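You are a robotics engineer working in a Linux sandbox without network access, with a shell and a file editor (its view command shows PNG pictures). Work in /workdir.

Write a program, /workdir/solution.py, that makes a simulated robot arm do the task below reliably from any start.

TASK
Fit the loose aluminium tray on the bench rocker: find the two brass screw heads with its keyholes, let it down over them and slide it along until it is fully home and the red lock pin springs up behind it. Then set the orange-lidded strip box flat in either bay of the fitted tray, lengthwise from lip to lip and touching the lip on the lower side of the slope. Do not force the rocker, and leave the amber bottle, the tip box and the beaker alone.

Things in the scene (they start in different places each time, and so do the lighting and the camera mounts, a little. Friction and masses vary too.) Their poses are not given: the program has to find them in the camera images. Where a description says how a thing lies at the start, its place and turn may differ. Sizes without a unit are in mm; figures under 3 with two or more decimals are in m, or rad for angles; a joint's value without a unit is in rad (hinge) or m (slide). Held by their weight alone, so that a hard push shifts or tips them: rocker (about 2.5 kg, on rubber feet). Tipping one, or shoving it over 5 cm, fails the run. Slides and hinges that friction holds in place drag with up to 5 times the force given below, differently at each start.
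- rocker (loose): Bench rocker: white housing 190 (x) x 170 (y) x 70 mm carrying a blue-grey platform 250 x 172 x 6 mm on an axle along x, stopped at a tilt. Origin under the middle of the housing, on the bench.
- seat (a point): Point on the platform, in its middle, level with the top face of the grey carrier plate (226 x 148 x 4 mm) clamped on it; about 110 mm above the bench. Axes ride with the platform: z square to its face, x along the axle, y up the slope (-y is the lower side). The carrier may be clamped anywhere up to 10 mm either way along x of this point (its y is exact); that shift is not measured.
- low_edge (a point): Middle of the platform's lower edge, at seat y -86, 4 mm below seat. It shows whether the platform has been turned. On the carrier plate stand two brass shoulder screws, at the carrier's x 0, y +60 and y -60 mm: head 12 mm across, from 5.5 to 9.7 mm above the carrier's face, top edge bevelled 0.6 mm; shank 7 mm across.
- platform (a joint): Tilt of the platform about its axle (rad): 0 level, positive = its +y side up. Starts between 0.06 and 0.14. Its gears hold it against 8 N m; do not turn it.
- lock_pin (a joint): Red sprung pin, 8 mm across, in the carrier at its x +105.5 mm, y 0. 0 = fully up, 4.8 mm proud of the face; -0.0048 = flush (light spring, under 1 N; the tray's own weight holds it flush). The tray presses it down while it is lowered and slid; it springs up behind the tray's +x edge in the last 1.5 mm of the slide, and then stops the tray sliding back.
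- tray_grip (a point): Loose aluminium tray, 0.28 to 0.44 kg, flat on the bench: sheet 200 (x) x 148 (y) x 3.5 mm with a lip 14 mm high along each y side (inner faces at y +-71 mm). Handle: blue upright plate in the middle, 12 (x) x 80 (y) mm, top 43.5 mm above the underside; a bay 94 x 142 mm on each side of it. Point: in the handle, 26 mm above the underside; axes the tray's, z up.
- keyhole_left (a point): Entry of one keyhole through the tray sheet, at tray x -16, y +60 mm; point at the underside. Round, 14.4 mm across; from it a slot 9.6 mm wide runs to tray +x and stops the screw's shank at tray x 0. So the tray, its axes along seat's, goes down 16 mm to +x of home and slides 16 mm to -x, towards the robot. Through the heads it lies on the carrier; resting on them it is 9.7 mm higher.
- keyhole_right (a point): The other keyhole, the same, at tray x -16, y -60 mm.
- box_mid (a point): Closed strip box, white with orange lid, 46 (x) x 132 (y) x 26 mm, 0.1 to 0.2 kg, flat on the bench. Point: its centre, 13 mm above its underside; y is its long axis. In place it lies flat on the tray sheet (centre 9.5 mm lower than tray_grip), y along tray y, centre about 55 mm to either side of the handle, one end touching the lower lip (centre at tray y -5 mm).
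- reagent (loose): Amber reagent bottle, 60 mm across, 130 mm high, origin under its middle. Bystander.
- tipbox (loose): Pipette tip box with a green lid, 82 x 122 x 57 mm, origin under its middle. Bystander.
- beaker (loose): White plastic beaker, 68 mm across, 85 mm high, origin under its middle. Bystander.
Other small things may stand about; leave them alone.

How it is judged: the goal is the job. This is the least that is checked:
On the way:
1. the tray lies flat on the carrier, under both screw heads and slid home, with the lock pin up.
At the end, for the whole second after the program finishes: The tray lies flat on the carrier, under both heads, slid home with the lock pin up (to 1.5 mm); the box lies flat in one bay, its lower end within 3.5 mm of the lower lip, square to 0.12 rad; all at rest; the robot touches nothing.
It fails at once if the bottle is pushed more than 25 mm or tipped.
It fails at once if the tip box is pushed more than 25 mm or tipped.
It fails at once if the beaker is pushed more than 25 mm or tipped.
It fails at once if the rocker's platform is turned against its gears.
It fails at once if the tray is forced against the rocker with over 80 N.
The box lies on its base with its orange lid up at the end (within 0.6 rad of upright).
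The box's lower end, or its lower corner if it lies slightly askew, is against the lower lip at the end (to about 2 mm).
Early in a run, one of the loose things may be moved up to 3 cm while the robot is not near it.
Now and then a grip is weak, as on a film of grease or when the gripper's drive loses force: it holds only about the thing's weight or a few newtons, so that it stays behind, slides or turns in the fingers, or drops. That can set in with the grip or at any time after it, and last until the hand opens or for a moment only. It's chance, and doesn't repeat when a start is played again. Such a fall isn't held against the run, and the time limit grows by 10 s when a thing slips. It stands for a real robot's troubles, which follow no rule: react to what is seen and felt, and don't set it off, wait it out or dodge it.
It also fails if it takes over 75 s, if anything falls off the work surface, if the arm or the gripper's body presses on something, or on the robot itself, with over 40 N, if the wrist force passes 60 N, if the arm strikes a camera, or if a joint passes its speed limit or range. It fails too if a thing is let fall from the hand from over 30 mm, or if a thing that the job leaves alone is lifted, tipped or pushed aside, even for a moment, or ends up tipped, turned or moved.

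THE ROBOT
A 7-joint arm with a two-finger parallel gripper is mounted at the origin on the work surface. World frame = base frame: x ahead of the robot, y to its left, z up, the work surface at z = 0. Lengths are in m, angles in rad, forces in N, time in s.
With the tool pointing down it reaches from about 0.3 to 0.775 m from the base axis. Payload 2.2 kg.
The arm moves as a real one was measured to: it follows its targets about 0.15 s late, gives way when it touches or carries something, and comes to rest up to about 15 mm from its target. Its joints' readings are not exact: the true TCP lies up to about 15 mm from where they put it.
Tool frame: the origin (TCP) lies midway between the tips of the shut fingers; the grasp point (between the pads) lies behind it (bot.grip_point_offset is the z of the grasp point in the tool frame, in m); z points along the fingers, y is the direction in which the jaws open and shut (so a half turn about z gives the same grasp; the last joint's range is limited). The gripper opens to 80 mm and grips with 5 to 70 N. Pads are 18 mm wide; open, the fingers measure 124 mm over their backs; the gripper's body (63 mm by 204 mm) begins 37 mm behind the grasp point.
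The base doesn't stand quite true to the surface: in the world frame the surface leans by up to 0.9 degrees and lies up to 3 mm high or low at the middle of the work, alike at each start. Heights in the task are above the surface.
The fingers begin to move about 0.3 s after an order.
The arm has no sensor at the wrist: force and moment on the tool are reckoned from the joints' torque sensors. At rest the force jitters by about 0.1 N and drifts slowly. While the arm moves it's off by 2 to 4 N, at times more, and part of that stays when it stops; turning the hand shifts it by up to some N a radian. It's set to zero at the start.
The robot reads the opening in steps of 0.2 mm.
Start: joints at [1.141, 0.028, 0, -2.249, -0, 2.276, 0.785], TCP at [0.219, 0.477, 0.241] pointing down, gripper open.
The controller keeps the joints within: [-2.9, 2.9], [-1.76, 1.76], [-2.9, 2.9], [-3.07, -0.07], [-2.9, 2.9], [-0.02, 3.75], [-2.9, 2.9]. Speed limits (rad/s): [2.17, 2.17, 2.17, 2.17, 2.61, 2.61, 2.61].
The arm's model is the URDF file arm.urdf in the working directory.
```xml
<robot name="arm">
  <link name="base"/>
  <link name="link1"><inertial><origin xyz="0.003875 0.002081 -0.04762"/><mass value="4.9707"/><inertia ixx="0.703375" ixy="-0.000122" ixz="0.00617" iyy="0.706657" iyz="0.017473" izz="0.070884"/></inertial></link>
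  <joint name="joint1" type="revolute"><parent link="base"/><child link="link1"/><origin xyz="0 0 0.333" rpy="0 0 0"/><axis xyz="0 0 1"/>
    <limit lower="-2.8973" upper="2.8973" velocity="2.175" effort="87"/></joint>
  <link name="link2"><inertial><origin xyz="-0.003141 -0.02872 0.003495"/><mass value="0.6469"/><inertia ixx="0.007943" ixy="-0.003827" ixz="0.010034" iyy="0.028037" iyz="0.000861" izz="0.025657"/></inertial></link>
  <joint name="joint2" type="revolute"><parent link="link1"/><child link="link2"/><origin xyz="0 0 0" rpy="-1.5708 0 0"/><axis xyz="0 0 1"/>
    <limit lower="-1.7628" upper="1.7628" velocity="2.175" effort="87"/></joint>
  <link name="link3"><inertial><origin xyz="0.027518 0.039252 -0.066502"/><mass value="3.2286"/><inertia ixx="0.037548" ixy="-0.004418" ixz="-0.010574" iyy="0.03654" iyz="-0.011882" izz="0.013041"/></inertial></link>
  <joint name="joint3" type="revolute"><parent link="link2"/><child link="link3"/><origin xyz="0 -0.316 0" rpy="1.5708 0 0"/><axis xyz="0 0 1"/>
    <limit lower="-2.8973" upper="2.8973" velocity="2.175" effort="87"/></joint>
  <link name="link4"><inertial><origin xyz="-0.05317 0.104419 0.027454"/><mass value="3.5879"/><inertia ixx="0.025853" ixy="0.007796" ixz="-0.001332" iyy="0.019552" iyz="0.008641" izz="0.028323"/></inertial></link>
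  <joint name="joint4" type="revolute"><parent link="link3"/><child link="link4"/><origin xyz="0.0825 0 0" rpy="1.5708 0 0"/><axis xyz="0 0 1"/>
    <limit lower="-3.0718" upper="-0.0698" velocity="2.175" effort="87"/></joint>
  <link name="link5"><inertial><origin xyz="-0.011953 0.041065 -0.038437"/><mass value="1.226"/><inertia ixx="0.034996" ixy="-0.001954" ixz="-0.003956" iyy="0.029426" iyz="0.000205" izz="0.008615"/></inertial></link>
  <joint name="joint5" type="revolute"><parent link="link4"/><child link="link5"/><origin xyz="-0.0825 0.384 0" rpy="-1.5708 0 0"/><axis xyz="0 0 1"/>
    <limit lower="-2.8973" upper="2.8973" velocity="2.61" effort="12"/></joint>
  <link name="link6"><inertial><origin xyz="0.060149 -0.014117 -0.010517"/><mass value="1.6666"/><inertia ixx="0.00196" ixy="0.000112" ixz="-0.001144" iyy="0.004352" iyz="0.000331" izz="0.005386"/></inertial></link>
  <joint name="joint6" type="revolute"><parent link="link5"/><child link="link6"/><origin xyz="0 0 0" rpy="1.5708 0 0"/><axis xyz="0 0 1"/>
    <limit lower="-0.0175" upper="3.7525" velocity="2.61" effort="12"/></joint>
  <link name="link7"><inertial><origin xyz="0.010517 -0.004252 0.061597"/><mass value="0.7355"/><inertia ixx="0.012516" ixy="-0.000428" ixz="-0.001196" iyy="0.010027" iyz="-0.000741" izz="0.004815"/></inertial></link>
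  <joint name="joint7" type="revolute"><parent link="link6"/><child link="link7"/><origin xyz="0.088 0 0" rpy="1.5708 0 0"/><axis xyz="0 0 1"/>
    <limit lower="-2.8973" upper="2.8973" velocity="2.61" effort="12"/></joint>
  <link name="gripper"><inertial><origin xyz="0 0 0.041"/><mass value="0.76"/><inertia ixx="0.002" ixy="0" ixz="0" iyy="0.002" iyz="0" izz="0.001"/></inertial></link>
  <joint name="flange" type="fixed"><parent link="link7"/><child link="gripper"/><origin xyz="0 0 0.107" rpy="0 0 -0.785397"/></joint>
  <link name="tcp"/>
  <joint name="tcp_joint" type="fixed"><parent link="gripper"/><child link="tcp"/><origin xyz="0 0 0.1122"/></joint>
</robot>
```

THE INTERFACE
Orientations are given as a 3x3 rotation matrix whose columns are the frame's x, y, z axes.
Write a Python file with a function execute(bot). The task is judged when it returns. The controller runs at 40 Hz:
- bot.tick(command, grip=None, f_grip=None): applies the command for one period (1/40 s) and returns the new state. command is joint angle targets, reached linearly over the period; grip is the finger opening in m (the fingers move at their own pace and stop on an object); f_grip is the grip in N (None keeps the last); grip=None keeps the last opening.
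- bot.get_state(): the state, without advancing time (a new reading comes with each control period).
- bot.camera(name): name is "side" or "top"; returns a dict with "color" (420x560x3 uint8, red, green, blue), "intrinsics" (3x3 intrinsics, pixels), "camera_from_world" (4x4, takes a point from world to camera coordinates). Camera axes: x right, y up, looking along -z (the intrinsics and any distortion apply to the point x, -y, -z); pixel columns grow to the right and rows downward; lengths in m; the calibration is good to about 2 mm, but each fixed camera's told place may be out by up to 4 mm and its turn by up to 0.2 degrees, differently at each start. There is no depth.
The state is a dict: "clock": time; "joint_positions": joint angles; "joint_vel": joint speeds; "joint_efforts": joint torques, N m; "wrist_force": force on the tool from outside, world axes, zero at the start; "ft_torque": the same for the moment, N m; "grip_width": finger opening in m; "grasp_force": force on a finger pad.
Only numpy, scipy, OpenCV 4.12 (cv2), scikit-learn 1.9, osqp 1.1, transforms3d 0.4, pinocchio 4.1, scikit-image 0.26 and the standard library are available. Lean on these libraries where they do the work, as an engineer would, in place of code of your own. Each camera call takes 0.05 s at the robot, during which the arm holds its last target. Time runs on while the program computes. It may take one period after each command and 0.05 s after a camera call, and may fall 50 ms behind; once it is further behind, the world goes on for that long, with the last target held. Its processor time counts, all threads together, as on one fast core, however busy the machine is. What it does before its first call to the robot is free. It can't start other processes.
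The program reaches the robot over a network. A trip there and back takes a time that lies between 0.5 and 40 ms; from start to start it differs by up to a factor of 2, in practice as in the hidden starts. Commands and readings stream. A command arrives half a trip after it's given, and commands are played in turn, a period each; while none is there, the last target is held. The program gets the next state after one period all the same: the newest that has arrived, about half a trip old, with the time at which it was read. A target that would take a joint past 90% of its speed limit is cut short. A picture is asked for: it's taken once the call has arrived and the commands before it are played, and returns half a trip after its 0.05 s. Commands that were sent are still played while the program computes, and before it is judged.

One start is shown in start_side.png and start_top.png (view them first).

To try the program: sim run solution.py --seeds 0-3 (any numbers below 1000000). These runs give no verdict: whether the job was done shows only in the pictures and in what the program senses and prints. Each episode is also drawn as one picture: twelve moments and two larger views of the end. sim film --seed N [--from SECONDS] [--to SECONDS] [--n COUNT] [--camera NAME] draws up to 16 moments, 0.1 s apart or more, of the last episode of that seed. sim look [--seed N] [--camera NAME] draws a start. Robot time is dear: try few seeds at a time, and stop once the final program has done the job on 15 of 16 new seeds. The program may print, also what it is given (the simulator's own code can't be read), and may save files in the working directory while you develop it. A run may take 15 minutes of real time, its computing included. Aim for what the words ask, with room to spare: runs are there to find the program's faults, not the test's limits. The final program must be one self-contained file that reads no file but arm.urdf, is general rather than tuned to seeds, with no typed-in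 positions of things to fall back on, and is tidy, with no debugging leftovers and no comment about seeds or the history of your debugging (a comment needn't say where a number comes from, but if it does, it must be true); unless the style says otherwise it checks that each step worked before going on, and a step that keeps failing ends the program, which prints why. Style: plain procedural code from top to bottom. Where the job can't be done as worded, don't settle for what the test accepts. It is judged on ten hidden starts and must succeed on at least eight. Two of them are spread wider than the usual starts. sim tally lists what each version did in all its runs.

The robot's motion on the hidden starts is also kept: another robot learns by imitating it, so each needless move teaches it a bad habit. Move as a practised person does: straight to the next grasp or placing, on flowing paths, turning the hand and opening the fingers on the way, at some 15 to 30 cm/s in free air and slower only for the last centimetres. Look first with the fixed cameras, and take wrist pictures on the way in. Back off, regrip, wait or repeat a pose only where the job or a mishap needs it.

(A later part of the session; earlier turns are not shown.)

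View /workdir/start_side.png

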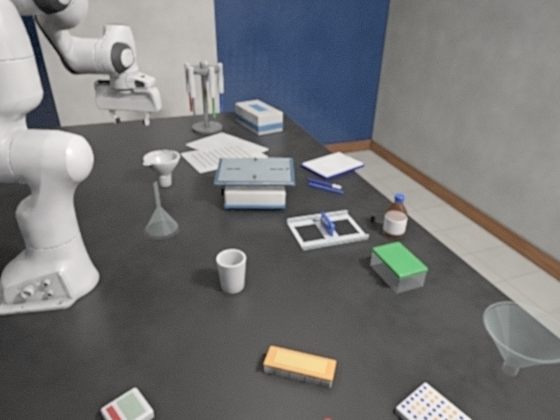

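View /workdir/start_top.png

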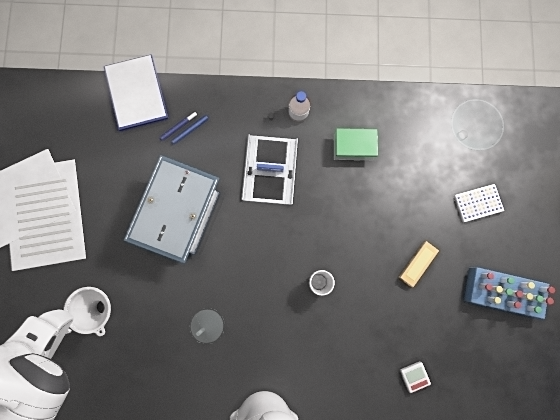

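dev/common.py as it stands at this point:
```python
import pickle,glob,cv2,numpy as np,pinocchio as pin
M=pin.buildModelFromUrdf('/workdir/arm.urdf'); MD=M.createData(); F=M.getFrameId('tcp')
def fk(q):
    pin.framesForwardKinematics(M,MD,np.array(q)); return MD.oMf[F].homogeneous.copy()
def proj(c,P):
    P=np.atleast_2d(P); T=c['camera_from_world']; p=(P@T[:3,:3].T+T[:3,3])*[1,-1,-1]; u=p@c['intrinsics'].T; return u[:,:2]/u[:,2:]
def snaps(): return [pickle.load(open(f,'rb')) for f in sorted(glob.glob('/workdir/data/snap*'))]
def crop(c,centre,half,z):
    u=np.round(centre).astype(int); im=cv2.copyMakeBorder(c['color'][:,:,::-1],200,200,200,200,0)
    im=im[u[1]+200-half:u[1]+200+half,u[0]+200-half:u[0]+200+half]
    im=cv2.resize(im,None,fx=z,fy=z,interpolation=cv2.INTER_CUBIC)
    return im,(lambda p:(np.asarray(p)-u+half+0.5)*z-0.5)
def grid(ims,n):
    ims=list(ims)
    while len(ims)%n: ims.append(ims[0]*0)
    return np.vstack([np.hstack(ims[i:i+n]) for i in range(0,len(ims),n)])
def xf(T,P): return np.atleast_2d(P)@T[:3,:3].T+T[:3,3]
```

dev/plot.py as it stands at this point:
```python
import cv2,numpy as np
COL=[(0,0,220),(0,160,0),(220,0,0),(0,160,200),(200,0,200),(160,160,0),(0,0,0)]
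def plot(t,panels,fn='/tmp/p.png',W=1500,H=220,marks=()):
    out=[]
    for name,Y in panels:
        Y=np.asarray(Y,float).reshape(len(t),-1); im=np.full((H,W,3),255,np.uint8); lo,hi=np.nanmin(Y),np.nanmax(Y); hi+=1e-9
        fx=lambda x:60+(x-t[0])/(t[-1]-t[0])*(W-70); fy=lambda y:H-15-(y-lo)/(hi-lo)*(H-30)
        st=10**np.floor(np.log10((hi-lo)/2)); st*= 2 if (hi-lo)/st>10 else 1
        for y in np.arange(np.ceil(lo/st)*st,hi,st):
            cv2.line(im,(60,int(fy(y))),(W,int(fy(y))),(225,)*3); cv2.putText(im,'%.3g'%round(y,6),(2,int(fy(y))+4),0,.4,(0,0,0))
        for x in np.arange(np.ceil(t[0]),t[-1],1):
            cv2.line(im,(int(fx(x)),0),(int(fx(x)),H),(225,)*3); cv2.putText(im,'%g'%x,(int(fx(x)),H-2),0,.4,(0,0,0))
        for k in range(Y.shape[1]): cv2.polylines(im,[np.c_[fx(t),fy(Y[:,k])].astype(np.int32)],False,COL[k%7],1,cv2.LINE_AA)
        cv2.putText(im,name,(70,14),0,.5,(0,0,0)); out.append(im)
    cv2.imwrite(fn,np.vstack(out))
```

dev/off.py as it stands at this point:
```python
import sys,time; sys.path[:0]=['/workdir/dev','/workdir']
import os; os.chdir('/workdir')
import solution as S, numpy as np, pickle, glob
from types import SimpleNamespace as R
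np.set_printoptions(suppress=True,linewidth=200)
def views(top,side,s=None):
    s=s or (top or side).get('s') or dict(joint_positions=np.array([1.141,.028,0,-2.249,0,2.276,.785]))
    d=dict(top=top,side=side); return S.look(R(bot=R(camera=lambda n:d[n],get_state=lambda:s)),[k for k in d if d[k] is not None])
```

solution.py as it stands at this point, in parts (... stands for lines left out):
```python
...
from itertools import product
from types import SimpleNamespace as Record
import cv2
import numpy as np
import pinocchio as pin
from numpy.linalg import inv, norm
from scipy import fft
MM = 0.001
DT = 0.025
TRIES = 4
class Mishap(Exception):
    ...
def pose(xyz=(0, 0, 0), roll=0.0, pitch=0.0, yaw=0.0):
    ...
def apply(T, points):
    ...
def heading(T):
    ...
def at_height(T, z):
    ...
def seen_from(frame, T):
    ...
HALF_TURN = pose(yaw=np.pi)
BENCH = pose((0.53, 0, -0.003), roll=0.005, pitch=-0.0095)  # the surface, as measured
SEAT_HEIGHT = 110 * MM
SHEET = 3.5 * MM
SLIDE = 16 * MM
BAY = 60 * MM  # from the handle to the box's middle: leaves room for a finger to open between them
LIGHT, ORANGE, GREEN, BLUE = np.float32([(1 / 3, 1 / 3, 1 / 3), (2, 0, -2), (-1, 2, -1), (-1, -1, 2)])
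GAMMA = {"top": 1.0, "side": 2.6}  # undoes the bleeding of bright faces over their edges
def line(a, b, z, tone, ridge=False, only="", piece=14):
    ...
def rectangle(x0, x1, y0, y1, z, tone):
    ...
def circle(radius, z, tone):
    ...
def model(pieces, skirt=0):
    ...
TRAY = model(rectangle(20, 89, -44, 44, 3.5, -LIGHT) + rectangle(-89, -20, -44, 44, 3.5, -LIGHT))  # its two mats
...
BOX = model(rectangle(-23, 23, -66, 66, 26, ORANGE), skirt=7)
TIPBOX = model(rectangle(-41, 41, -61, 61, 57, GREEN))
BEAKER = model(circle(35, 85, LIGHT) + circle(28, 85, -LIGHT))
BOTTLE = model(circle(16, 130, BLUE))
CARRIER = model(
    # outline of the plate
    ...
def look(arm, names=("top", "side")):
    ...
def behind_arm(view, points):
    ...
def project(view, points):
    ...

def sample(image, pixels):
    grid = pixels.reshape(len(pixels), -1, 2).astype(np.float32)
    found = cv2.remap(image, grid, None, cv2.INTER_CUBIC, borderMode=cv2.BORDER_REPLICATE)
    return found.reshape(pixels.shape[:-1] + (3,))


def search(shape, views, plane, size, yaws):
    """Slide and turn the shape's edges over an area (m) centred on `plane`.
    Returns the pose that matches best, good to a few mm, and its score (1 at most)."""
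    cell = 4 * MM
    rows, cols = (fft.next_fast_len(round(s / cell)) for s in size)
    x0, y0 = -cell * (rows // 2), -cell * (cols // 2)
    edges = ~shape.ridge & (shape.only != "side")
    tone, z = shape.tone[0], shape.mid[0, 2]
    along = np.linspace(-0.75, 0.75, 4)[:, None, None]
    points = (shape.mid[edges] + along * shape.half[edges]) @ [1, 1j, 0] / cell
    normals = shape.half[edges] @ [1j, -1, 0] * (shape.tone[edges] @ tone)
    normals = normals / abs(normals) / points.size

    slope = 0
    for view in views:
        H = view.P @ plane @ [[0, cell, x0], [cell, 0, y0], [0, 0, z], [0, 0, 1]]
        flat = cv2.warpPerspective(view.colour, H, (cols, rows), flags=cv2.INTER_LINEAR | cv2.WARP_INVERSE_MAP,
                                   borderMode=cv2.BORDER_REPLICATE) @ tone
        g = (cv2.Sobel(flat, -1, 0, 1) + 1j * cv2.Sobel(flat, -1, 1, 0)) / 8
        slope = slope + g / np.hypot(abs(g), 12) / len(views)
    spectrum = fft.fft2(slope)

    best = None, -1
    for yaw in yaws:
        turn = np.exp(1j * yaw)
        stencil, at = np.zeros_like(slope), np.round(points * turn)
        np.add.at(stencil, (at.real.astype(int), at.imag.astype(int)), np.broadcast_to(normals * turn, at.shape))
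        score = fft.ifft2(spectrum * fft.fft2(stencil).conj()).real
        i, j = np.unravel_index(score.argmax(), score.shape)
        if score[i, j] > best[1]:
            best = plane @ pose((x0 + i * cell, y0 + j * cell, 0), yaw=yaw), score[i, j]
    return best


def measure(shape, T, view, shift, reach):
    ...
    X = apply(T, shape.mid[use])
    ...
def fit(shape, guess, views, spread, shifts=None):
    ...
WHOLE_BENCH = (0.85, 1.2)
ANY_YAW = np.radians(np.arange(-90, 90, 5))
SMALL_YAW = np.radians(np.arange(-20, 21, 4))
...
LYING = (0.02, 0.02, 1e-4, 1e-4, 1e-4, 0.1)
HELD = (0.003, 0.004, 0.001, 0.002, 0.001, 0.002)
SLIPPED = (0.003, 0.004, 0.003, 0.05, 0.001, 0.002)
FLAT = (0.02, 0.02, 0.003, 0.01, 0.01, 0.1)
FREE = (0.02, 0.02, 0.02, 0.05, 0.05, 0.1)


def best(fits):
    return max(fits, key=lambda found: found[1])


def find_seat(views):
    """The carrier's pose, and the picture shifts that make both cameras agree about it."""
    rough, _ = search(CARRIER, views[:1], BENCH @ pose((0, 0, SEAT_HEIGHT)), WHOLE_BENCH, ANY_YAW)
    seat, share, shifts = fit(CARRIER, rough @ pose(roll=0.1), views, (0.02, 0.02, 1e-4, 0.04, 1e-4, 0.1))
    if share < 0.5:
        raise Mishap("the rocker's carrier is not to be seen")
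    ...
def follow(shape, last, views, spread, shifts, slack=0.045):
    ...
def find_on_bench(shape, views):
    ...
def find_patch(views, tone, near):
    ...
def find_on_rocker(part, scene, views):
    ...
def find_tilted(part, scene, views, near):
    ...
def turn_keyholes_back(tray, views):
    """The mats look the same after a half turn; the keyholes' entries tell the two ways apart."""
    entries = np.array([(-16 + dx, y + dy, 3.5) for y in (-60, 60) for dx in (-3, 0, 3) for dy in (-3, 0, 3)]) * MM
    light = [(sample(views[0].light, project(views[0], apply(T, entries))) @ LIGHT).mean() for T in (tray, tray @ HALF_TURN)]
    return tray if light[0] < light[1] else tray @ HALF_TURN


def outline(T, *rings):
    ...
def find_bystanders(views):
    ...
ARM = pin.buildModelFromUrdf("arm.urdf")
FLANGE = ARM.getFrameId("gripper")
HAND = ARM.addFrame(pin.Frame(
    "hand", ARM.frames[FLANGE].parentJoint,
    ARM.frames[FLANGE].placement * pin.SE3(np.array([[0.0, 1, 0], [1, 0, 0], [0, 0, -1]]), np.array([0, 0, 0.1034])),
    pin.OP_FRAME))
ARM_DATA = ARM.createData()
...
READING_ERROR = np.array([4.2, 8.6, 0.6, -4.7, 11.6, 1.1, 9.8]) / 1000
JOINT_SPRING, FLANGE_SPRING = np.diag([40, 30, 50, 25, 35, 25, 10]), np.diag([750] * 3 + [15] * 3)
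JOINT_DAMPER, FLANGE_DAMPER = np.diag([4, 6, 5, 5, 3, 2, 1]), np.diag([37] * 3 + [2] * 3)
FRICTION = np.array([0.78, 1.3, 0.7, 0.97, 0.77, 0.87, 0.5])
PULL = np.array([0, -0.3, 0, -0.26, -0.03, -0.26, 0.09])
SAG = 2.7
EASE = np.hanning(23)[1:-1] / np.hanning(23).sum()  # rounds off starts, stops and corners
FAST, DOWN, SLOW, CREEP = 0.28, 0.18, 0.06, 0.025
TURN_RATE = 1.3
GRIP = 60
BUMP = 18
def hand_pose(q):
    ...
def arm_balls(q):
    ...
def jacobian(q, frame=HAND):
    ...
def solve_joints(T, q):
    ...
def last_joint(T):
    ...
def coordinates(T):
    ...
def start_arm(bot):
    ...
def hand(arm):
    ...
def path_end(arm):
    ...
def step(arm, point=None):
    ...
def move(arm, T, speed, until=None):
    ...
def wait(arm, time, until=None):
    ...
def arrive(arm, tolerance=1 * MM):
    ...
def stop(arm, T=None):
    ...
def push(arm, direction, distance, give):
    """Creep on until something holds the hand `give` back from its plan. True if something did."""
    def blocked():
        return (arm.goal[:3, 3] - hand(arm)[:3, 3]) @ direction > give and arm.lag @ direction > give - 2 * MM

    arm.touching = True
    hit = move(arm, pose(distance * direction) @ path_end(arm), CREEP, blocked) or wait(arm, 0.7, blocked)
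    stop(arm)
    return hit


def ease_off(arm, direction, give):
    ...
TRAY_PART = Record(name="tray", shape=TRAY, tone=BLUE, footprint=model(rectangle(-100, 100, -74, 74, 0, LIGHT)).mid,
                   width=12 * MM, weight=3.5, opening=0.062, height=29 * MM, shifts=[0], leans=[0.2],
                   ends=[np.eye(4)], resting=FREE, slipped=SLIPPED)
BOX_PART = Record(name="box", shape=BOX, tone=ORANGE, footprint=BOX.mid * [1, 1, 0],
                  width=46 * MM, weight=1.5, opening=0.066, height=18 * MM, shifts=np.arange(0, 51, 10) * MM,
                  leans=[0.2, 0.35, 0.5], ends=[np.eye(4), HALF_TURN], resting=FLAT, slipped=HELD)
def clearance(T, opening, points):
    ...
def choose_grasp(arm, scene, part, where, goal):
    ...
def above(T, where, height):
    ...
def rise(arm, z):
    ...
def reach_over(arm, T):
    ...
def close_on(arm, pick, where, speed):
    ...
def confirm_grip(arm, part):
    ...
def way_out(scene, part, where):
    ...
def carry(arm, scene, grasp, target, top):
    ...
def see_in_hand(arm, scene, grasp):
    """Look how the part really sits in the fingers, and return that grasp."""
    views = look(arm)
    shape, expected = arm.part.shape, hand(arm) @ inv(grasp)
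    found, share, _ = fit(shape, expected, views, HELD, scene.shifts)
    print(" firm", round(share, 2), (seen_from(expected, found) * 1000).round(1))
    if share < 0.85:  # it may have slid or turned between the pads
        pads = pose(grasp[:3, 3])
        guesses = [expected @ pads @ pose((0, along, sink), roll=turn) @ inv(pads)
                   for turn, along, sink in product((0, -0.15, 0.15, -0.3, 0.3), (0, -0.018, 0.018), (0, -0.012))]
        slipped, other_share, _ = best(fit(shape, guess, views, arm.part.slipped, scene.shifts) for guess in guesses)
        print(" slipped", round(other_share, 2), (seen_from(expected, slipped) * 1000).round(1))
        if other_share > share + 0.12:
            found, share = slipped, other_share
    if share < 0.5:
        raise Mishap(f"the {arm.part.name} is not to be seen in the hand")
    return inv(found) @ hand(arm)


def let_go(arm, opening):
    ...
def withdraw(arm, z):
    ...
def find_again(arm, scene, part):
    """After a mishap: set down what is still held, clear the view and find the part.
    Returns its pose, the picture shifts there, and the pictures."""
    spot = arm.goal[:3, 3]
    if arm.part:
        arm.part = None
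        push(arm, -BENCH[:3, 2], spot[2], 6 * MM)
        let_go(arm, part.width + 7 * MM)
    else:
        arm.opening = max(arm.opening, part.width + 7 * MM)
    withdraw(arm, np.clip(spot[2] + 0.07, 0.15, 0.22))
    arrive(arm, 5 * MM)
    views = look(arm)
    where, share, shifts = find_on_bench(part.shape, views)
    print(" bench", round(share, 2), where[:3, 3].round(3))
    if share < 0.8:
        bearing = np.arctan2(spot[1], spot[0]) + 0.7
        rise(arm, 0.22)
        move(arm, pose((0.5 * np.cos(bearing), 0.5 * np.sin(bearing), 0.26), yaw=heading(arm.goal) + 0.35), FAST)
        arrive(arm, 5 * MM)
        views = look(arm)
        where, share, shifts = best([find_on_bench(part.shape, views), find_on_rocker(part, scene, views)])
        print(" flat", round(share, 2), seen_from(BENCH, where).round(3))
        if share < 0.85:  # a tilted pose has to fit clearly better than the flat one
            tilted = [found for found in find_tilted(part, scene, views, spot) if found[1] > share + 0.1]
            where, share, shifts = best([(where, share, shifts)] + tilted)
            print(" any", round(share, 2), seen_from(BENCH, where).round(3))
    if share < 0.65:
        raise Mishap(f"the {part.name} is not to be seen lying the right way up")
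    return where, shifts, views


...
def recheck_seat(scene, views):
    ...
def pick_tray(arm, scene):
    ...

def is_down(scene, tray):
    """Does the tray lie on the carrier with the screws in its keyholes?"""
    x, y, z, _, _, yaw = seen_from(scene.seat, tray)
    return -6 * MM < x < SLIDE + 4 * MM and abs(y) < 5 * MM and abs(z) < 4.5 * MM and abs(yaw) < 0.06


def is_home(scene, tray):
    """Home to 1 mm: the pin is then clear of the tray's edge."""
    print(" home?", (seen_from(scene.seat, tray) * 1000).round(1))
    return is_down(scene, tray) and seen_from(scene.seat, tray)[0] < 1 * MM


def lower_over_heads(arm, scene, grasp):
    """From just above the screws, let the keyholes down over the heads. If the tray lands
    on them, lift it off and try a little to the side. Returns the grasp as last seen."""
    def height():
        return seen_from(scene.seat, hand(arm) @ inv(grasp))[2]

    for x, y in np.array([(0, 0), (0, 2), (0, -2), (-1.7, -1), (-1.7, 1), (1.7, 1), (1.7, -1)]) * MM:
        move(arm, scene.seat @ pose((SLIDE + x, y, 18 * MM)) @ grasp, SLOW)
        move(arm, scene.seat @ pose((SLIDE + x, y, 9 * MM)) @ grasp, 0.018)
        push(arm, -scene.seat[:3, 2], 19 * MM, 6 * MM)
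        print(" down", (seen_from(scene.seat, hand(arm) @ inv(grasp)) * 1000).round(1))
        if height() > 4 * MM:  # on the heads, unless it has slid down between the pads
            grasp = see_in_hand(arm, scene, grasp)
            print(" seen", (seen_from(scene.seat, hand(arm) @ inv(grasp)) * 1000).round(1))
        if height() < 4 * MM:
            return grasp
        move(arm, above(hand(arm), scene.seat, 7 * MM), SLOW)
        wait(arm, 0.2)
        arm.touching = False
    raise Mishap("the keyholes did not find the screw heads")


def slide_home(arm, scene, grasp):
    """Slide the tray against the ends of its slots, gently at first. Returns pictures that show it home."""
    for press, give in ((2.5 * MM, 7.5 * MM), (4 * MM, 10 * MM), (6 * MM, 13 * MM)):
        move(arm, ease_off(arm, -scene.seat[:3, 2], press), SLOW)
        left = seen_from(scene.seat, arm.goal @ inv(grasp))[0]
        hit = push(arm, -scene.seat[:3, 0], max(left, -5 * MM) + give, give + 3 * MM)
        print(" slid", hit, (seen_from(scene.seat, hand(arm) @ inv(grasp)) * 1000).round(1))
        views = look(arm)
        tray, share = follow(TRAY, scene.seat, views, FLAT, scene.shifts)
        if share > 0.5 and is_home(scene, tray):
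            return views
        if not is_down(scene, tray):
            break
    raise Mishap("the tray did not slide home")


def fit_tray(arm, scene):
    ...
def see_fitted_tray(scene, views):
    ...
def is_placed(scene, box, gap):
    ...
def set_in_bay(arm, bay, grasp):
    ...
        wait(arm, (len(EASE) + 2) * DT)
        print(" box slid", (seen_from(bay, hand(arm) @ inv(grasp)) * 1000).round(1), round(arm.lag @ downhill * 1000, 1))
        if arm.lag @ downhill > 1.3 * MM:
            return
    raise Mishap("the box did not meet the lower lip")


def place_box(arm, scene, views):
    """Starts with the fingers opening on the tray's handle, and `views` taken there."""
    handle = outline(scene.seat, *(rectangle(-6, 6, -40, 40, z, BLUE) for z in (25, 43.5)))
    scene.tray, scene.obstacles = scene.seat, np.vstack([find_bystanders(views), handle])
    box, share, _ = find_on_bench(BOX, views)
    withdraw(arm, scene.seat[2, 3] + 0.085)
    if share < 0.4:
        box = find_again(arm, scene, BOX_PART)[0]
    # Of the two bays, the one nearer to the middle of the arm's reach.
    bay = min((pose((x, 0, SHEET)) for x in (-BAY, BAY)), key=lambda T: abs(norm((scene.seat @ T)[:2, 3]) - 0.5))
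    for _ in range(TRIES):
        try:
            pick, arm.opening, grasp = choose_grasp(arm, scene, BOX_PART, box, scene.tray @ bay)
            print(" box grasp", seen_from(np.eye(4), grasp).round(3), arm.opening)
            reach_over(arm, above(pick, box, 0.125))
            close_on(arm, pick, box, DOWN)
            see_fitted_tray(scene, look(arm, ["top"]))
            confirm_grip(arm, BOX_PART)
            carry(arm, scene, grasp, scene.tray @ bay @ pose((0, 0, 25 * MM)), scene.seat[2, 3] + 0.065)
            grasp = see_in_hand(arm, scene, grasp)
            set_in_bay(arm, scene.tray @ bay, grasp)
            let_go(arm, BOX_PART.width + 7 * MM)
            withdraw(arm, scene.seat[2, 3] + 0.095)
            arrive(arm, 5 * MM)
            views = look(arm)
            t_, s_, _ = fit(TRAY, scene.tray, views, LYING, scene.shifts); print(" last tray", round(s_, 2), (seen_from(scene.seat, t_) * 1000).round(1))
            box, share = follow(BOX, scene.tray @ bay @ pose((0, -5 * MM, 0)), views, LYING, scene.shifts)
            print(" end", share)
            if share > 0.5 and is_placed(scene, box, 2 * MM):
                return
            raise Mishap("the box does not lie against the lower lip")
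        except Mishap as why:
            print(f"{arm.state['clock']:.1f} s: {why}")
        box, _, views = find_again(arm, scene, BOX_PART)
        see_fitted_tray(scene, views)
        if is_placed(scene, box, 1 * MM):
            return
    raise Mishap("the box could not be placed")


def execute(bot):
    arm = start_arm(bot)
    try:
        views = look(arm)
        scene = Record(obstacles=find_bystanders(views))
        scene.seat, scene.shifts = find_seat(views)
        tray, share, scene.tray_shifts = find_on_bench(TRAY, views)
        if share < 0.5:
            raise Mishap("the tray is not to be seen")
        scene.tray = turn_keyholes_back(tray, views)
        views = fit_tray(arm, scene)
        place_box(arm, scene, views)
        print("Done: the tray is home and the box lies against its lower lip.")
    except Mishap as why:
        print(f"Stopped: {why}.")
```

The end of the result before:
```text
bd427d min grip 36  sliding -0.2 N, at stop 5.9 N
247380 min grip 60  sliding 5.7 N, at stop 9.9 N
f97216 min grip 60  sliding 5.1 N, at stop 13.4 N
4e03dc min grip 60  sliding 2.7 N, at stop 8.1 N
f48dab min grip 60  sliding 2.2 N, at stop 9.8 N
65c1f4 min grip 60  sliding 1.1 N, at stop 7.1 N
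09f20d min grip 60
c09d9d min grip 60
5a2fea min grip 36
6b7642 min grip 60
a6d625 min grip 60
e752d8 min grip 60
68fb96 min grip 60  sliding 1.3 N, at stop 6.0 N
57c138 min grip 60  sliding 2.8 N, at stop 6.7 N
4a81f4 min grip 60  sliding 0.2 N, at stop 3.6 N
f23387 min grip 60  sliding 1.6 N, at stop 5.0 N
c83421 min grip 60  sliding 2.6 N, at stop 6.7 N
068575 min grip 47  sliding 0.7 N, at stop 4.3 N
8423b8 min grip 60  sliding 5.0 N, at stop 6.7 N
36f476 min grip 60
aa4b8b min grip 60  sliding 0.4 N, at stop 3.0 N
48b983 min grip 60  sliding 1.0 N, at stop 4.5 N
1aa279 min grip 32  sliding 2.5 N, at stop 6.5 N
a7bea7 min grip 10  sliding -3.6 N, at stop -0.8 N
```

```bash
cd /workdir/dev; cat > t25.py <<'E'
import sys
from common import *; from plot import plot; from off import S
rows=[]
for fn in sys.argv[1:]:
    L,P,N=pickle.load(open('/workdir/data/'+fn+'.pkl','rb'))
    i=max(k for k in range(len(L)) if L[k]['clock']<P[7]['s']['clock'])
    L=L[i-75:i]; H=[S.hand_pose(l['joint_positions']).copy() for l in L]; G=[S.hand_pose(l['plan']).copy() for l in L]
    d=G[-1][:3,3]-G[-50][:3,3]; d[2]=0; d/=np.linalg.norm(d)
    h=np.array([(x[:3,3]-H[-1][:3,3])@d for x in H])*1e3; g=np.array([(x[:3,3]-H[-1][:3,3])@d for x in G])*1e3
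    F=np.array([l['wrist_force'] for l in L]); rows.append((fn,np.c_[h,g,-F@d,F[:,2]]))
plot(np.arange(75)*.025,rows,H=260)
E
python t25.py run_8423b8 run_57c138 run_c83421 run_aa4b8b run_a7bea7
```

View /tmp/p.png

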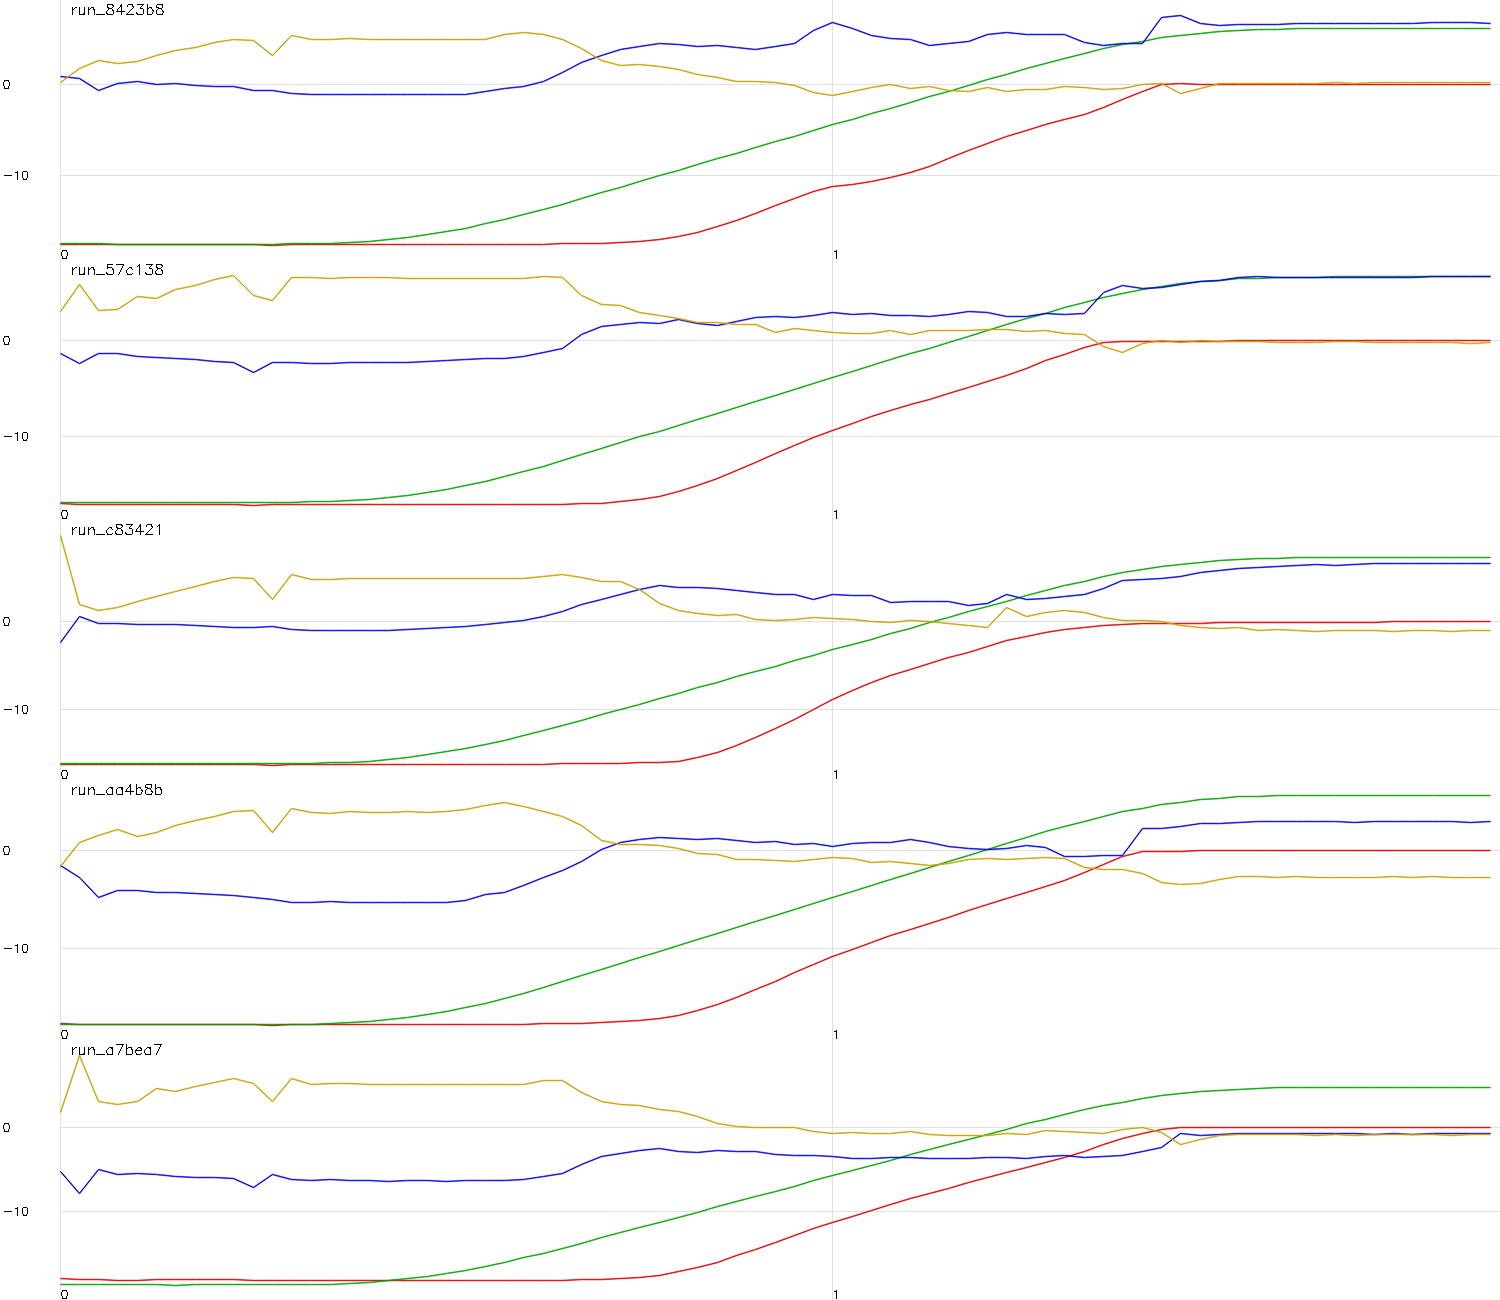

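```bash
cd /workdir; python - <<'E'
import re
s=open('solution.py').read()
def rep(a,b):
    global s
    assert s.count(a)==1,a
    s=s.replace(a,b)
def between(a,b,new):
    global s
    i=s.index(a); j=s.index(b) if b else len(s); s=s[:i]+new+s[j:]
between("def is_home","def lower_over_heads",'''def is_home(scene, tray, slack=0.5 * MM):
    print(" home?", (seen_from(scene.seat, tray) * 1000).round(1))
    return is_down(scene, tray) and seen_from(scene.seat, tray)[0] < slack


''')
rep("((2.5 * MM, 7.5 * MM), (4 * MM, 10 * MM), (6 * MM, 13 * MM))","np.array([(2.5, 8.5), (3, 11), (4, 14)]) * MM")
rep('''        hit = push(arm, -scene.seat[:3, 0], max(left, -5 * MM) + give, give + 3 * MM)
        print(" slid", hit,''','''        push(arm, -scene.seat[:3, 0], max(left, -5 * MM) + give, give + 3 * MM)
        print(" slid",''')
rep('''    hit = move(arm, pose(distance * direction) @ path_end(arm), CREEP, blocked) or wait(arm, 0.7, blocked)
    stop(arm)
    return hit
''','''    if not move(arm, pose(distance * direction) @ path_end(arm), CREEP, blocked):
        wait(arm, 0.7, blocked)
    stop(arm)
''')
rep('''"""Creep on until something holds the hand `give` back from its plan. True if something did."""''','''"""Creep on by `distance` at most, until something holds the hand `give` back from its plan."""''')
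rep('''            withdraw(arm, scene.seat[2, 3] + 0.095)
''','''            withdraw(arm, scene.seat[2, 3] + 0.065)
            move(arm, pose(scene.seat[:3, :3] @ (0, 0.05, 0.025)) @ path_end(arm), DOWN)  # uncovers the lower end
''')
rep('''            views = look(arm)
            t_, s_, _ = fit(TRAY, scene.tray, views, LYING, scene.shifts); print(" last tray", round(s_, 2), (seen_from(scene.seat, t_) * 1000).round(1))
            box, share = follow(BOX, scene.tray @ bay @ pose((0, -5 * MM, 0)), views, LYING, scene.shifts)
''','''            box, share = follow(BOX, scene.tray @ bay @ pose((0, -5 * MM, 0)), look(arm), LYING, scene.shifts)
''')
rep('''        place_box(arm, scene, views)
''','''        place_box(arm, scene, views)
        if not is_home(scene, scene.tray, slack=1.5 * MM):
            raise Mishap("the tray is not far enough home for the lock pin to be up")
''')
rep('''    light = [(sample(views[0].light, project(views[0], apply(T, entries))) @ LIGHT).mean() for T in (tray, tray @ HALF_TURN)]
    return tray if light[0] < light[1] else tray @ HALF_TURN
''','''    top = views[0]
    return min((tray, tray @ HALF_TURN), key=lambda T: sample(top.light, project(top, apply(T, entries))).mean())
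''')
rep('''    best = None, -1
    for yaw in yaws:''','''    matches = []
    for yaw in yaws:''')
rep('''        if score[i, j] > best[1]:
            best = plane @ pose((x0 + i * cell, y0 + j * cell, 0), yaw=yaw), score[i, j]
    return best
''','''        matches.append((plane @ pose((x0 + i * cell, y0 + j * cell, 0), yaw=yaw), score[i, j]))
    return best(matches)
''')
rep('''def best(fits):
    return max(fits, key=lambda found: found[1])


''','')
rep('''def search(shape''','''def best(fits):
    return max(fits, key=lambda found: found[1])


def search(shape''')
open('dev/debug_solution.py','w').write(s)
s=re.sub(r'(?m)^ *print\(" .*\n','',s)
open('solution.py','w').write(s)
E
awk 'length>120{print FILENAME": "FNR}' solution.py; grep -n "print" solution.py; python -m pyflakes solution.py; sed -n '478,$p' solution.py
```

```text
294:    return [found for found in fits if apply(inv(BENCH) @ found[0], part.footprint)[:, 2].min() > -6 * MM]
486:TRAY_PART = Record(name="tray", shape=TRAY, tone=BLUE, footprint=model(rectangle(-100, 100, -74, 74, 0, LIGHT)).mid,
489:BOX_PART = Record(name="box", shape=BOX, tone=ORANGE, footprint=BOX.mid * [1, 1, 0],
563:    points = apply(inv(level) @ where, part.footprint)
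730:            print(f"{arm.state['clock']:.1f} s: {why}")
802:            print(f"{arm.state['clock']:.1f} s: {why}")
824:        print("Done: the tray is home and the box lies against its lower lip.")
826:        print(f"Stopped: {why}.")
    excess = (arm.goal[:3, 3] - hand(arm)[:3, 3]) @ direction - give
    return pose(-excess * direction) @ arm.goal


# ---------------------------------------------------------------- grasping

# A grasp lies at `height`, one of `shifts` along the part and one of `leans` off upright; `ends` are the
# turns that leave the part alike. `resting` and `slipped` are its spreads on the rocker and in a weak grip.
TRAY_PART = Record(name="tray", shape=TRAY, tone=BLUE, footprint=model(rectangle(-100, 100, -74, 74, 0, LIGHT)).mid,
                   width=12 * MM, weight=3.5, opening=0.062, height=29 * MM, shifts=[0], leans=[0.2],
                   ends=[np.eye(4)], resting=FREE, slipped=SLIPPED)
BOX_PART = Record(name="box", shape=BOX, tone=ORANGE, footprint=BOX.mid * [1, 1, 0],
                  width=46 * MM, weight=1.5, opening=0.066, height=18 * MM, shifts=np.arange(0, 51, 10) * MM,
                  leans=[0.2, 0.35, 0.5], ends=[np.eye(4), HALF_TURN], resting=FLAT, slipped=HELD)


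def clearance(T, opening, points):
    """Least distance from the gripper's body and fingers at T to the points."""
    local = apply(inv(T), points)
    blocks = [((0, 0, 0.087), (0.104, 0.032, 0.05)), ((0, 0, 0.014), (opening / 2 + 0.022, 0.011, 0.023))]
    outside = [abs(local - centre) - half for centre, half in blocks]
    return min((norm(d.clip(0), axis=1) + d.max(1).clip(None, 0)).min() for d in outside)


def choose_grasp(arm, scene, part, where, goal):
    """Choose a grasp clear of the other things, as central as may be and with little turning.
    The hand leans against the slope of the goal, so that it hides less of the part from above there.
    Returns the hand's pose for closing, its opening, and the grasp in the part's frame."""
    obstacles = np.vstack([scene.obstacles, outline(scene.seat, rectangle(-135, 135, -86, 86, -7, LIGHT))])
    jaws = np.array([(0, 0), (0, -12), (-7, 14), (7, 14)]) * MM  # set aside, and opened further, by so much
    options = []
    for end, flip, shift, lean, (aside, wider) in product(part.ends, (np.eye(4), HALF_TURN), part.shifts,
                                                          part.leans, jaws):
        if lean > 0.2 and shift < 35 * MM:
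            continue  # the gripper's body would meet the tray's handle
        grasp = pose((0, shift, part.height), roll=-lean) @ flip
        pick, opening = where @ end @ pose((aside, 0, 0)) @ grasp, part.opening + wider
        turns = np.array([last_joint(T) for T in (arm.goal, pick, goal @ grasp)])
        room = clearance(pick, opening, obstacles)
        if abs(turns[1:]).max() < 2.7 and room > -5 * MM:
            cost = (max(0, 14 * MM - room) / MM + shift / (15 * MM) + abs(aside) / (3 * MM) + 5 * (wider < 0)
                    + 8 * lean + 0.3 * abs(np.diff(turns)).sum() + 0.2 * abs(turns[2]))
            options.append((cost, pick, opening, grasp))
    if not options:
        raise Mishap(f"there is no way for the hand to get at the {part.name}")
    return min(options, key=lambda option: option[0])[1:]


def above(T, where, height):
    """The pose T moved off along the z axis of `where`."""
    return pose(height * where[:3, 2]) @ T


def rise(arm, z):
    move(arm, at_height(path_end(arm), max(z, path_end(arm)[2, 3])), DOWN)


def reach_over(arm, T):
    """Go across to T, keeping above the rocker and the bottle on the way."""
    if norm((T - path_end(arm))[:2, 3]) > 0.08:
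        rise(arm, 0.18)
    move(arm, T, FAST)


def close_on(arm, pick, where, speed):
    """Come down the last stretch, the fingers starting to shut as the hand gets there."""
    move(arm, above(pick, where, 15 * MM), speed)
    move(arm, pick, SLOW)
    wait(arm, 0.25)
    arm.opening = 0.0
    wait(arm, 0.35)


def confirm_grip(arm, part):
    arm.touching = True
    firm = wait(arm, 1.0, lambda: arm.state["grasp_force"] > GRIP / 2)
    arm.touching = False
    if not firm or abs(arm.state["grip_width"] - part.width) > 3 * MM:
        raise Mishap(f"the fingers did not close firmly on the {part.name}")
    arm.part = part


def way_out(scene, part, where):
    """The level shift that takes a part on the bench well out from under the platform's edges."""
    level = pose(scene.seat[:3, 3], yaw=heading(scene.seat))
    points = apply(inv(level) @ where, part.footprint)
    depths = np.array([140, 105] * 2) * MM - np.c_[points[:, :2], -points[:, :2]]
    under = depths[(depths > 0).all(1) & (points[:, 2] < -0.05)].max(0, initial=0)
    return np.vstack([level[:3, :2].T, -level[:3, :2].T])[under.argmin()] * under.min()


def carry(arm, scene, grasp, target, top):
    """Lift the part until its underside is at the height `top`, and take it over and down to target."""
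    start = arm.goal @ inv(grasp)
    tilt = np.arccos(min(start[2, 2], 1))
    top = max(top, start[2, 3] + 0.025 + 0.08 * tilt)
    free = pose(way_out(scene, arm.part, start) + (0, 0, 8 * MM + 0.08 * tilt)) @ start
    move(arm, free @ grasp, 0.1)
    move(arm, pose((free[0, 3], free[1, 3], top), yaw=heading(free)) @ grasp, 0.22)
    move(arm, at_height(target, top) @ grasp, 0.25)
    move(arm, target @ grasp, 0.1)
    arrive(arm, 1.5 * MM)


def see_in_hand(arm, scene, grasp):
    """Look how the part really sits in the fingers, and return that grasp."""
    views = look(arm)
    shape, expected = arm.part.shape, hand(arm) @ inv(grasp)
    found, share, _ = fit(shape, expected, views, HELD, scene.shifts)
    if share < 0.85:  # it may have slid or turned between the pads
        pads = pose(grasp[:3, 3])
        guesses = [expected @ pads @ pose((0, along, sink), roll=turn) @ inv(pads)
                   for turn, along, sink in product((0, -0.15, 0.15, -0.3, 0.3), (0, -0.018, 0.018), (0, -0.012))]
        slipped, other_share, _ = best(fit(shape, guess, views, arm.part.slipped, scene.shifts) for guess in guesses)
        if other_share > share + 0.12:
            found, share = slipped, other_share
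    if share < 0.5:
        raise Mishap(f"the {arm.part.name} is not to be seen in the hand")
    return inv(found) @ hand(arm)


def let_go(arm, opening):
    """Take the strain off the arm and order the fingers open."""
    arm.opening, arm.part = opening, None
    move(arm, hand(arm), 0.1)


def withdraw(arm, z):
    """Once the fingers are on their way open, draw the hand straight up to the height z."""
    free = min(arm.opening - 1 * MM, arm.state["grip_width"] + 0.3 * MM)
    wait(arm, 0.6, lambda: arm.state["grip_width"] > free)
    arm.touching = False
    rise(arm, z)


def find_again(arm, scene, part):
    """After a mishap: set down what is still held, clear the view and find the part.
    Returns its pose, the picture shifts there, and the pictures."""
    spot = arm.goal[:3, 3]
    if arm.part:
        arm.part = None
        push(arm, -BENCH[:3, 2], spot[2], 6 * MM)
        let_go(arm, part.width + 7 * MM)
    else:
        arm.opening = max(arm.opening, part.width + 7 * MM)
    withdraw(arm, np.clip(spot[2] + 0.07, 0.15, 0.22))
    arrive(arm, 5 * MM)
    views = look(arm)
    where, share, shifts = find_on_bench(part.shape, views)
    if share < 0.8:
        bearing = np.arctan2(spot[1], spot[0]) + 0.7
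        rise(arm, 0.22)
        move(arm, pose((0.5 * np.cos(bearing), 0.5 * np.sin(bearing), 0.26), yaw=heading(arm.goal) + 0.35), FAST)
        arrive(arm, 5 * MM)
        views = look(arm)
        where, share, shifts = best([find_on_bench(part.shape, views), find_on_rocker(part, scene, views)])
        if share < 0.85:  # a tilted pose has to fit clearly better than the flat one
            tilted = [found for found in find_tilted(part, scene, views, spot) if found[1] > share + 0.1]
            where, share, shifts = best([(where, share, shifts)] + tilted)
    if share < 0.65:
        raise Mishap(f"the {part.name} is not to be seen lying the right way up")
    return where, shifts, views


# ---------------------------------------------------------------- the tray

def recheck_seat(scene, views):
    """Follow the rocker if it has moved. A carrier that is mostly covered shows only a large move."""
    seat, share = follow(CARRIER, scene.seat, views, LYING, scene.shifts)
    change = seen_from(scene.seat, seat)
    if share > 0.45 and max(norm(change[:3]), 0.1 * abs(change[5])) > (0.8 if share > 0.75 else 4) * MM:
        scene.seat = seat


def pick_tray(arm, scene):
    pick, arm.opening, grasp = choose_grasp(arm, scene, TRAY_PART, scene.tray, scene.seat)
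    reach_over(arm, above(pick, scene.tray, 0.15))
    move(arm, above(pick, scene.tray, 0.075), DOWN)
    move(arm, above(pick, scene.tray, 0.042), 0.1)

    # The tray or the rocker may have been moved since the first look.
    tray, share = follow(TRAY, scene.tray, look(arm, ["side"]), LYING, scene.tray_shifts)
    change = seen_from(scene.tray, tray)
    if share > 0.5 and (norm(change[:3]) > 2 * MM or abs(change[5]) > 0.02):
        pick, scene.tray = tray @ inv(scene.tray) @ pick, tray
        move(arm, above(pick, tray, 0.036), 0.1)
    close_on(arm, pick, scene.tray, 0.1)
    recheck_seat(scene, look(arm))
    confirm_grip(arm, TRAY_PART)
    return grasp


def is_down(scene, tray):
    """Does the tray lie on the carrier with the screws in its keyholes?"""
    x, y, z, _, _, yaw = seen_from(scene.seat, tray)
    return -6 * MM < x < SLIDE + 4 * MM and abs(y) < 5 * MM and abs(z) < 4.5 * MM and abs(yaw) < 0.06


def is_home(scene, tray, slack=0.5 * MM):
    return is_down(scene, tray) and seen_from(scene.seat, tray)[0] < slack


def lower_over_heads(arm, scene, grasp):
    """From just above the screws, let the keyholes down over the heads. If the tray lands
    on them, lift it off and try a little to the side. Returns the grasp as last seen."""
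    def height():
        return seen_from(scene.seat, hand(arm) @ inv(grasp))[2]

    for x, y in np.array([(0, 0), (0, 2), (0, -2), (-1.7, -1), (-1.7, 1), (1.7, 1), (1.7, -1)]) * MM:
        move(arm, scene.seat @ pose((SLIDE + x, y, 18 * MM)) @ grasp, SLOW)
        move(arm, scene.seat @ pose((SLIDE + x, y, 9 * MM)) @ grasp, 0.018)
        push(arm, -scene.seat[:3, 2], 19 * MM, 6 * MM)
        if height() > 4 * MM:  # on the heads, unless it has slid down between the pads
            grasp = see_in_hand(arm, scene, grasp)
        if height() < 4 * MM:
            return grasp
        move(arm, above(hand(arm), scene.seat, 7 * MM), SLOW)
        wait(arm, 0.2)
        arm.touching = False
    raise Mishap("the keyholes did not find the screw heads")


def slide_home(arm, scene, grasp):
    """Slide the tray against the ends of its slots, gently at first. Returns pictures that show it home."""
    for press, give in np.array([(2.5, 8.5), (3, 11), (4, 14)]) * MM:
        move(arm, ease_off(arm, -scene.seat[:3, 2], press), SLOW)
        left = seen_from(scene.seat, arm.goal @ inv(grasp))[0]
        push(arm, -scene.seat[:3, 0], max(left, -5 * MM) + give, give + 3 * MM)
        views = look(arm)
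        tray, share = follow(TRAY, scene.seat, views, FLAT, scene.shifts)
        if share > 0.5 and is_home(scene, tray):
            return views
        if not is_down(scene, tray):
            break
    raise Mishap("the tray did not slide home")


def fit_tray(arm, scene):
    """Returns pictures taken with the tray home."""
    for _ in range(TRIES):
        try:
            grasp = pick_tray(arm, scene)
            if is_down(scene, scene.tray):
                push(arm, -scene.seat[:3, 2], 8 * MM, 4 * MM)
            else:
                carry(arm, scene, grasp, scene.seat @ pose((SLIDE, 0, 21 * MM)), scene.seat[2, 3] + 0.048)
                grasp = see_in_hand(arm, scene, grasp)
                grasp = lower_over_heads(arm, scene, grasp)
            views = slide_home(arm, scene, grasp)
            let_go(arm, BOX_PART.opening)
            return views
        except Mishap as why:
            print(f"{arm.state['clock']:.1f} s: {why}")
        scene.tray, scene.tray_shifts, views = find_again(arm, scene, TRAY_PART)
        scene.tray = turn_keyholes_back(scene.tray, views)
        recheck_seat(scene, views)
        if is_home(scene, scene.tray):
            return views
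    raise Mishap("the tray could not be fitted")


# ---------------------------------------------------------------- the box

def see_fitted_tray(scene, views):
    """Take the exact place of the tray, which has 1.3 mm of play on the screws and 1.5 mm at the pin."""
    tray, share, _ = fit(TRAY, scene.tray, views, LYING, scene.shifts)
    if share > 0.6 and is_down(scene, tray):
        scene.tray = tray


def is_placed(scene, box, gap):
    """Does the box lie flat and square in a bay, at most `gap` from the lower lip?"""
    x, y, z, *_ = seen_from(scene.tray, box)
    askew = np.arcsin(abs(box[:3, 1] @ scene.tray[:3, 0]))
    return 29 * MM < abs(x) < 77 * MM and -5 * MM < y + 5 * MM < gap and abs(z - SHEET) < 4 * MM and askew < 0.08


def set_in_bay(arm, bay, grasp):
    """From just above the bay, let the box down between the lips and slide it until it feels the
    lower one. The push is kept light, as it would turn the tray on the screws."""
    down, downhill = -bay[:3, 2], -bay[:3, 1]
    move(arm, bay @ pose((0, 0, 20 * MM)) @ grasp, SLOW)
    move(arm, bay @ pose((0, 0, 4 * MM)) @ grasp, 0.035)
    push(arm, down, 14 * MM, 4.5 * MM)
    if seen_from(bay, hand(arm) @ inv(grasp))[2] > 5 * MM:
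        raise Mishap("the box came down on a lip")
    move(arm, ease_off(arm, down, 0.5 * MM), SLOW)
    for distance in (8.5 * MM, 2 * MM, 2 * MM):
        move(arm, pose(distance * downhill) @ path_end(arm), CREEP)
        wait(arm, (len(EASE) + 2) * DT)
        if arm.lag @ downhill > 1.3 * MM:
            return
    raise Mishap("the box did not meet the lower lip")


def place_box(arm, scene, views):
    """Starts with the fingers opening on the tray's handle, and `views` taken there."""
    handle = outline(scene.seat, *(rectangle(-6, 6, -40, 40, z, BLUE) for z in (25, 43.5)))
    scene.tray, scene.obstacles = scene.seat, np.vstack([find_bystanders(views), handle])
    box, share, _ = find_on_bench(BOX, views)
    withdraw(arm, scene.seat[2, 3] + 0.085)
    if share < 0.4:
        box = find_again(arm, scene, BOX_PART)[0]
    # Of the two bays, the one nearer to the middle of the arm's reach.
    bay = min((pose((x, 0, SHEET)) for x in (-BAY, BAY)), key=lambda T: abs(norm((scene.seat @ T)[:2, 3]) - 0.5))
    for _ in range(TRIES):
        try:
            pick, arm.opening, grasp = choose_grasp(arm, scene, BOX_PART, box, scene.tray @ bay)
            reach_over(arm, above(pick, box, 0.125))
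            close_on(arm, pick, box, DOWN)
            see_fitted_tray(scene, look(arm, ["top"]))
            confirm_grip(arm, BOX_PART)
            carry(arm, scene, grasp, scene.tray @ bay @ pose((0, 0, 25 * MM)), scene.seat[2, 3] + 0.065)
            grasp = see_in_hand(arm, scene, grasp)
            set_in_bay(arm, scene.tray @ bay, grasp)
            let_go(arm, BOX_PART.width + 7 * MM)
            withdraw(arm, scene.seat[2, 3] + 0.065)
            move(arm, pose(scene.seat[:3, :3] @ (0, 0.05, 0.025)) @ path_end(arm), DOWN)  # uncovers the lower end
            arrive(arm, 5 * MM)
            box, share = follow(BOX, scene.tray @ bay @ pose((0, -5 * MM, 0)), look(arm), LYING, scene.shifts)
            if share > 0.5 and is_placed(scene, box, 2 * MM):
                return
            raise Mishap("the box does not lie against the lower lip")
        except Mishap as why:
            print(f"{arm.state['clock']:.1f} s: {why}")
        box, _, views = find_again(arm, scene, BOX_PART)
        see_fitted_tray(scene, views)
        if is_placed(scene, box, 1 * MM):
            return
    raise Mishap("the box could not be placed")


def execute(bot):
    arm = start_arm(bot)
    try:
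        views = look(arm)
        scene = Record(obstacles=find_bystanders(views))
        scene.seat, scene.shifts = find_seat(views)
        tray, share, scene.tray_shifts = find_on_bench(TRAY, views)
        if share < 0.5:
            raise Mishap("the tray is not to be seen")
        scene.tray = turn_keyholes_back(tray, views)
        views = fit_tray(arm, scene)
        place_box(arm, scene, views)
        if not is_home(scene, scene.tray, slack=1.5 * MM):
            raise Mishap("the tray is not far enough home for the lock pin to be up")
        print("Done: the tray is home and the box lies against its lower lip.")
    except Mishap as why:
        print(f"Stopped: {why}.")
```

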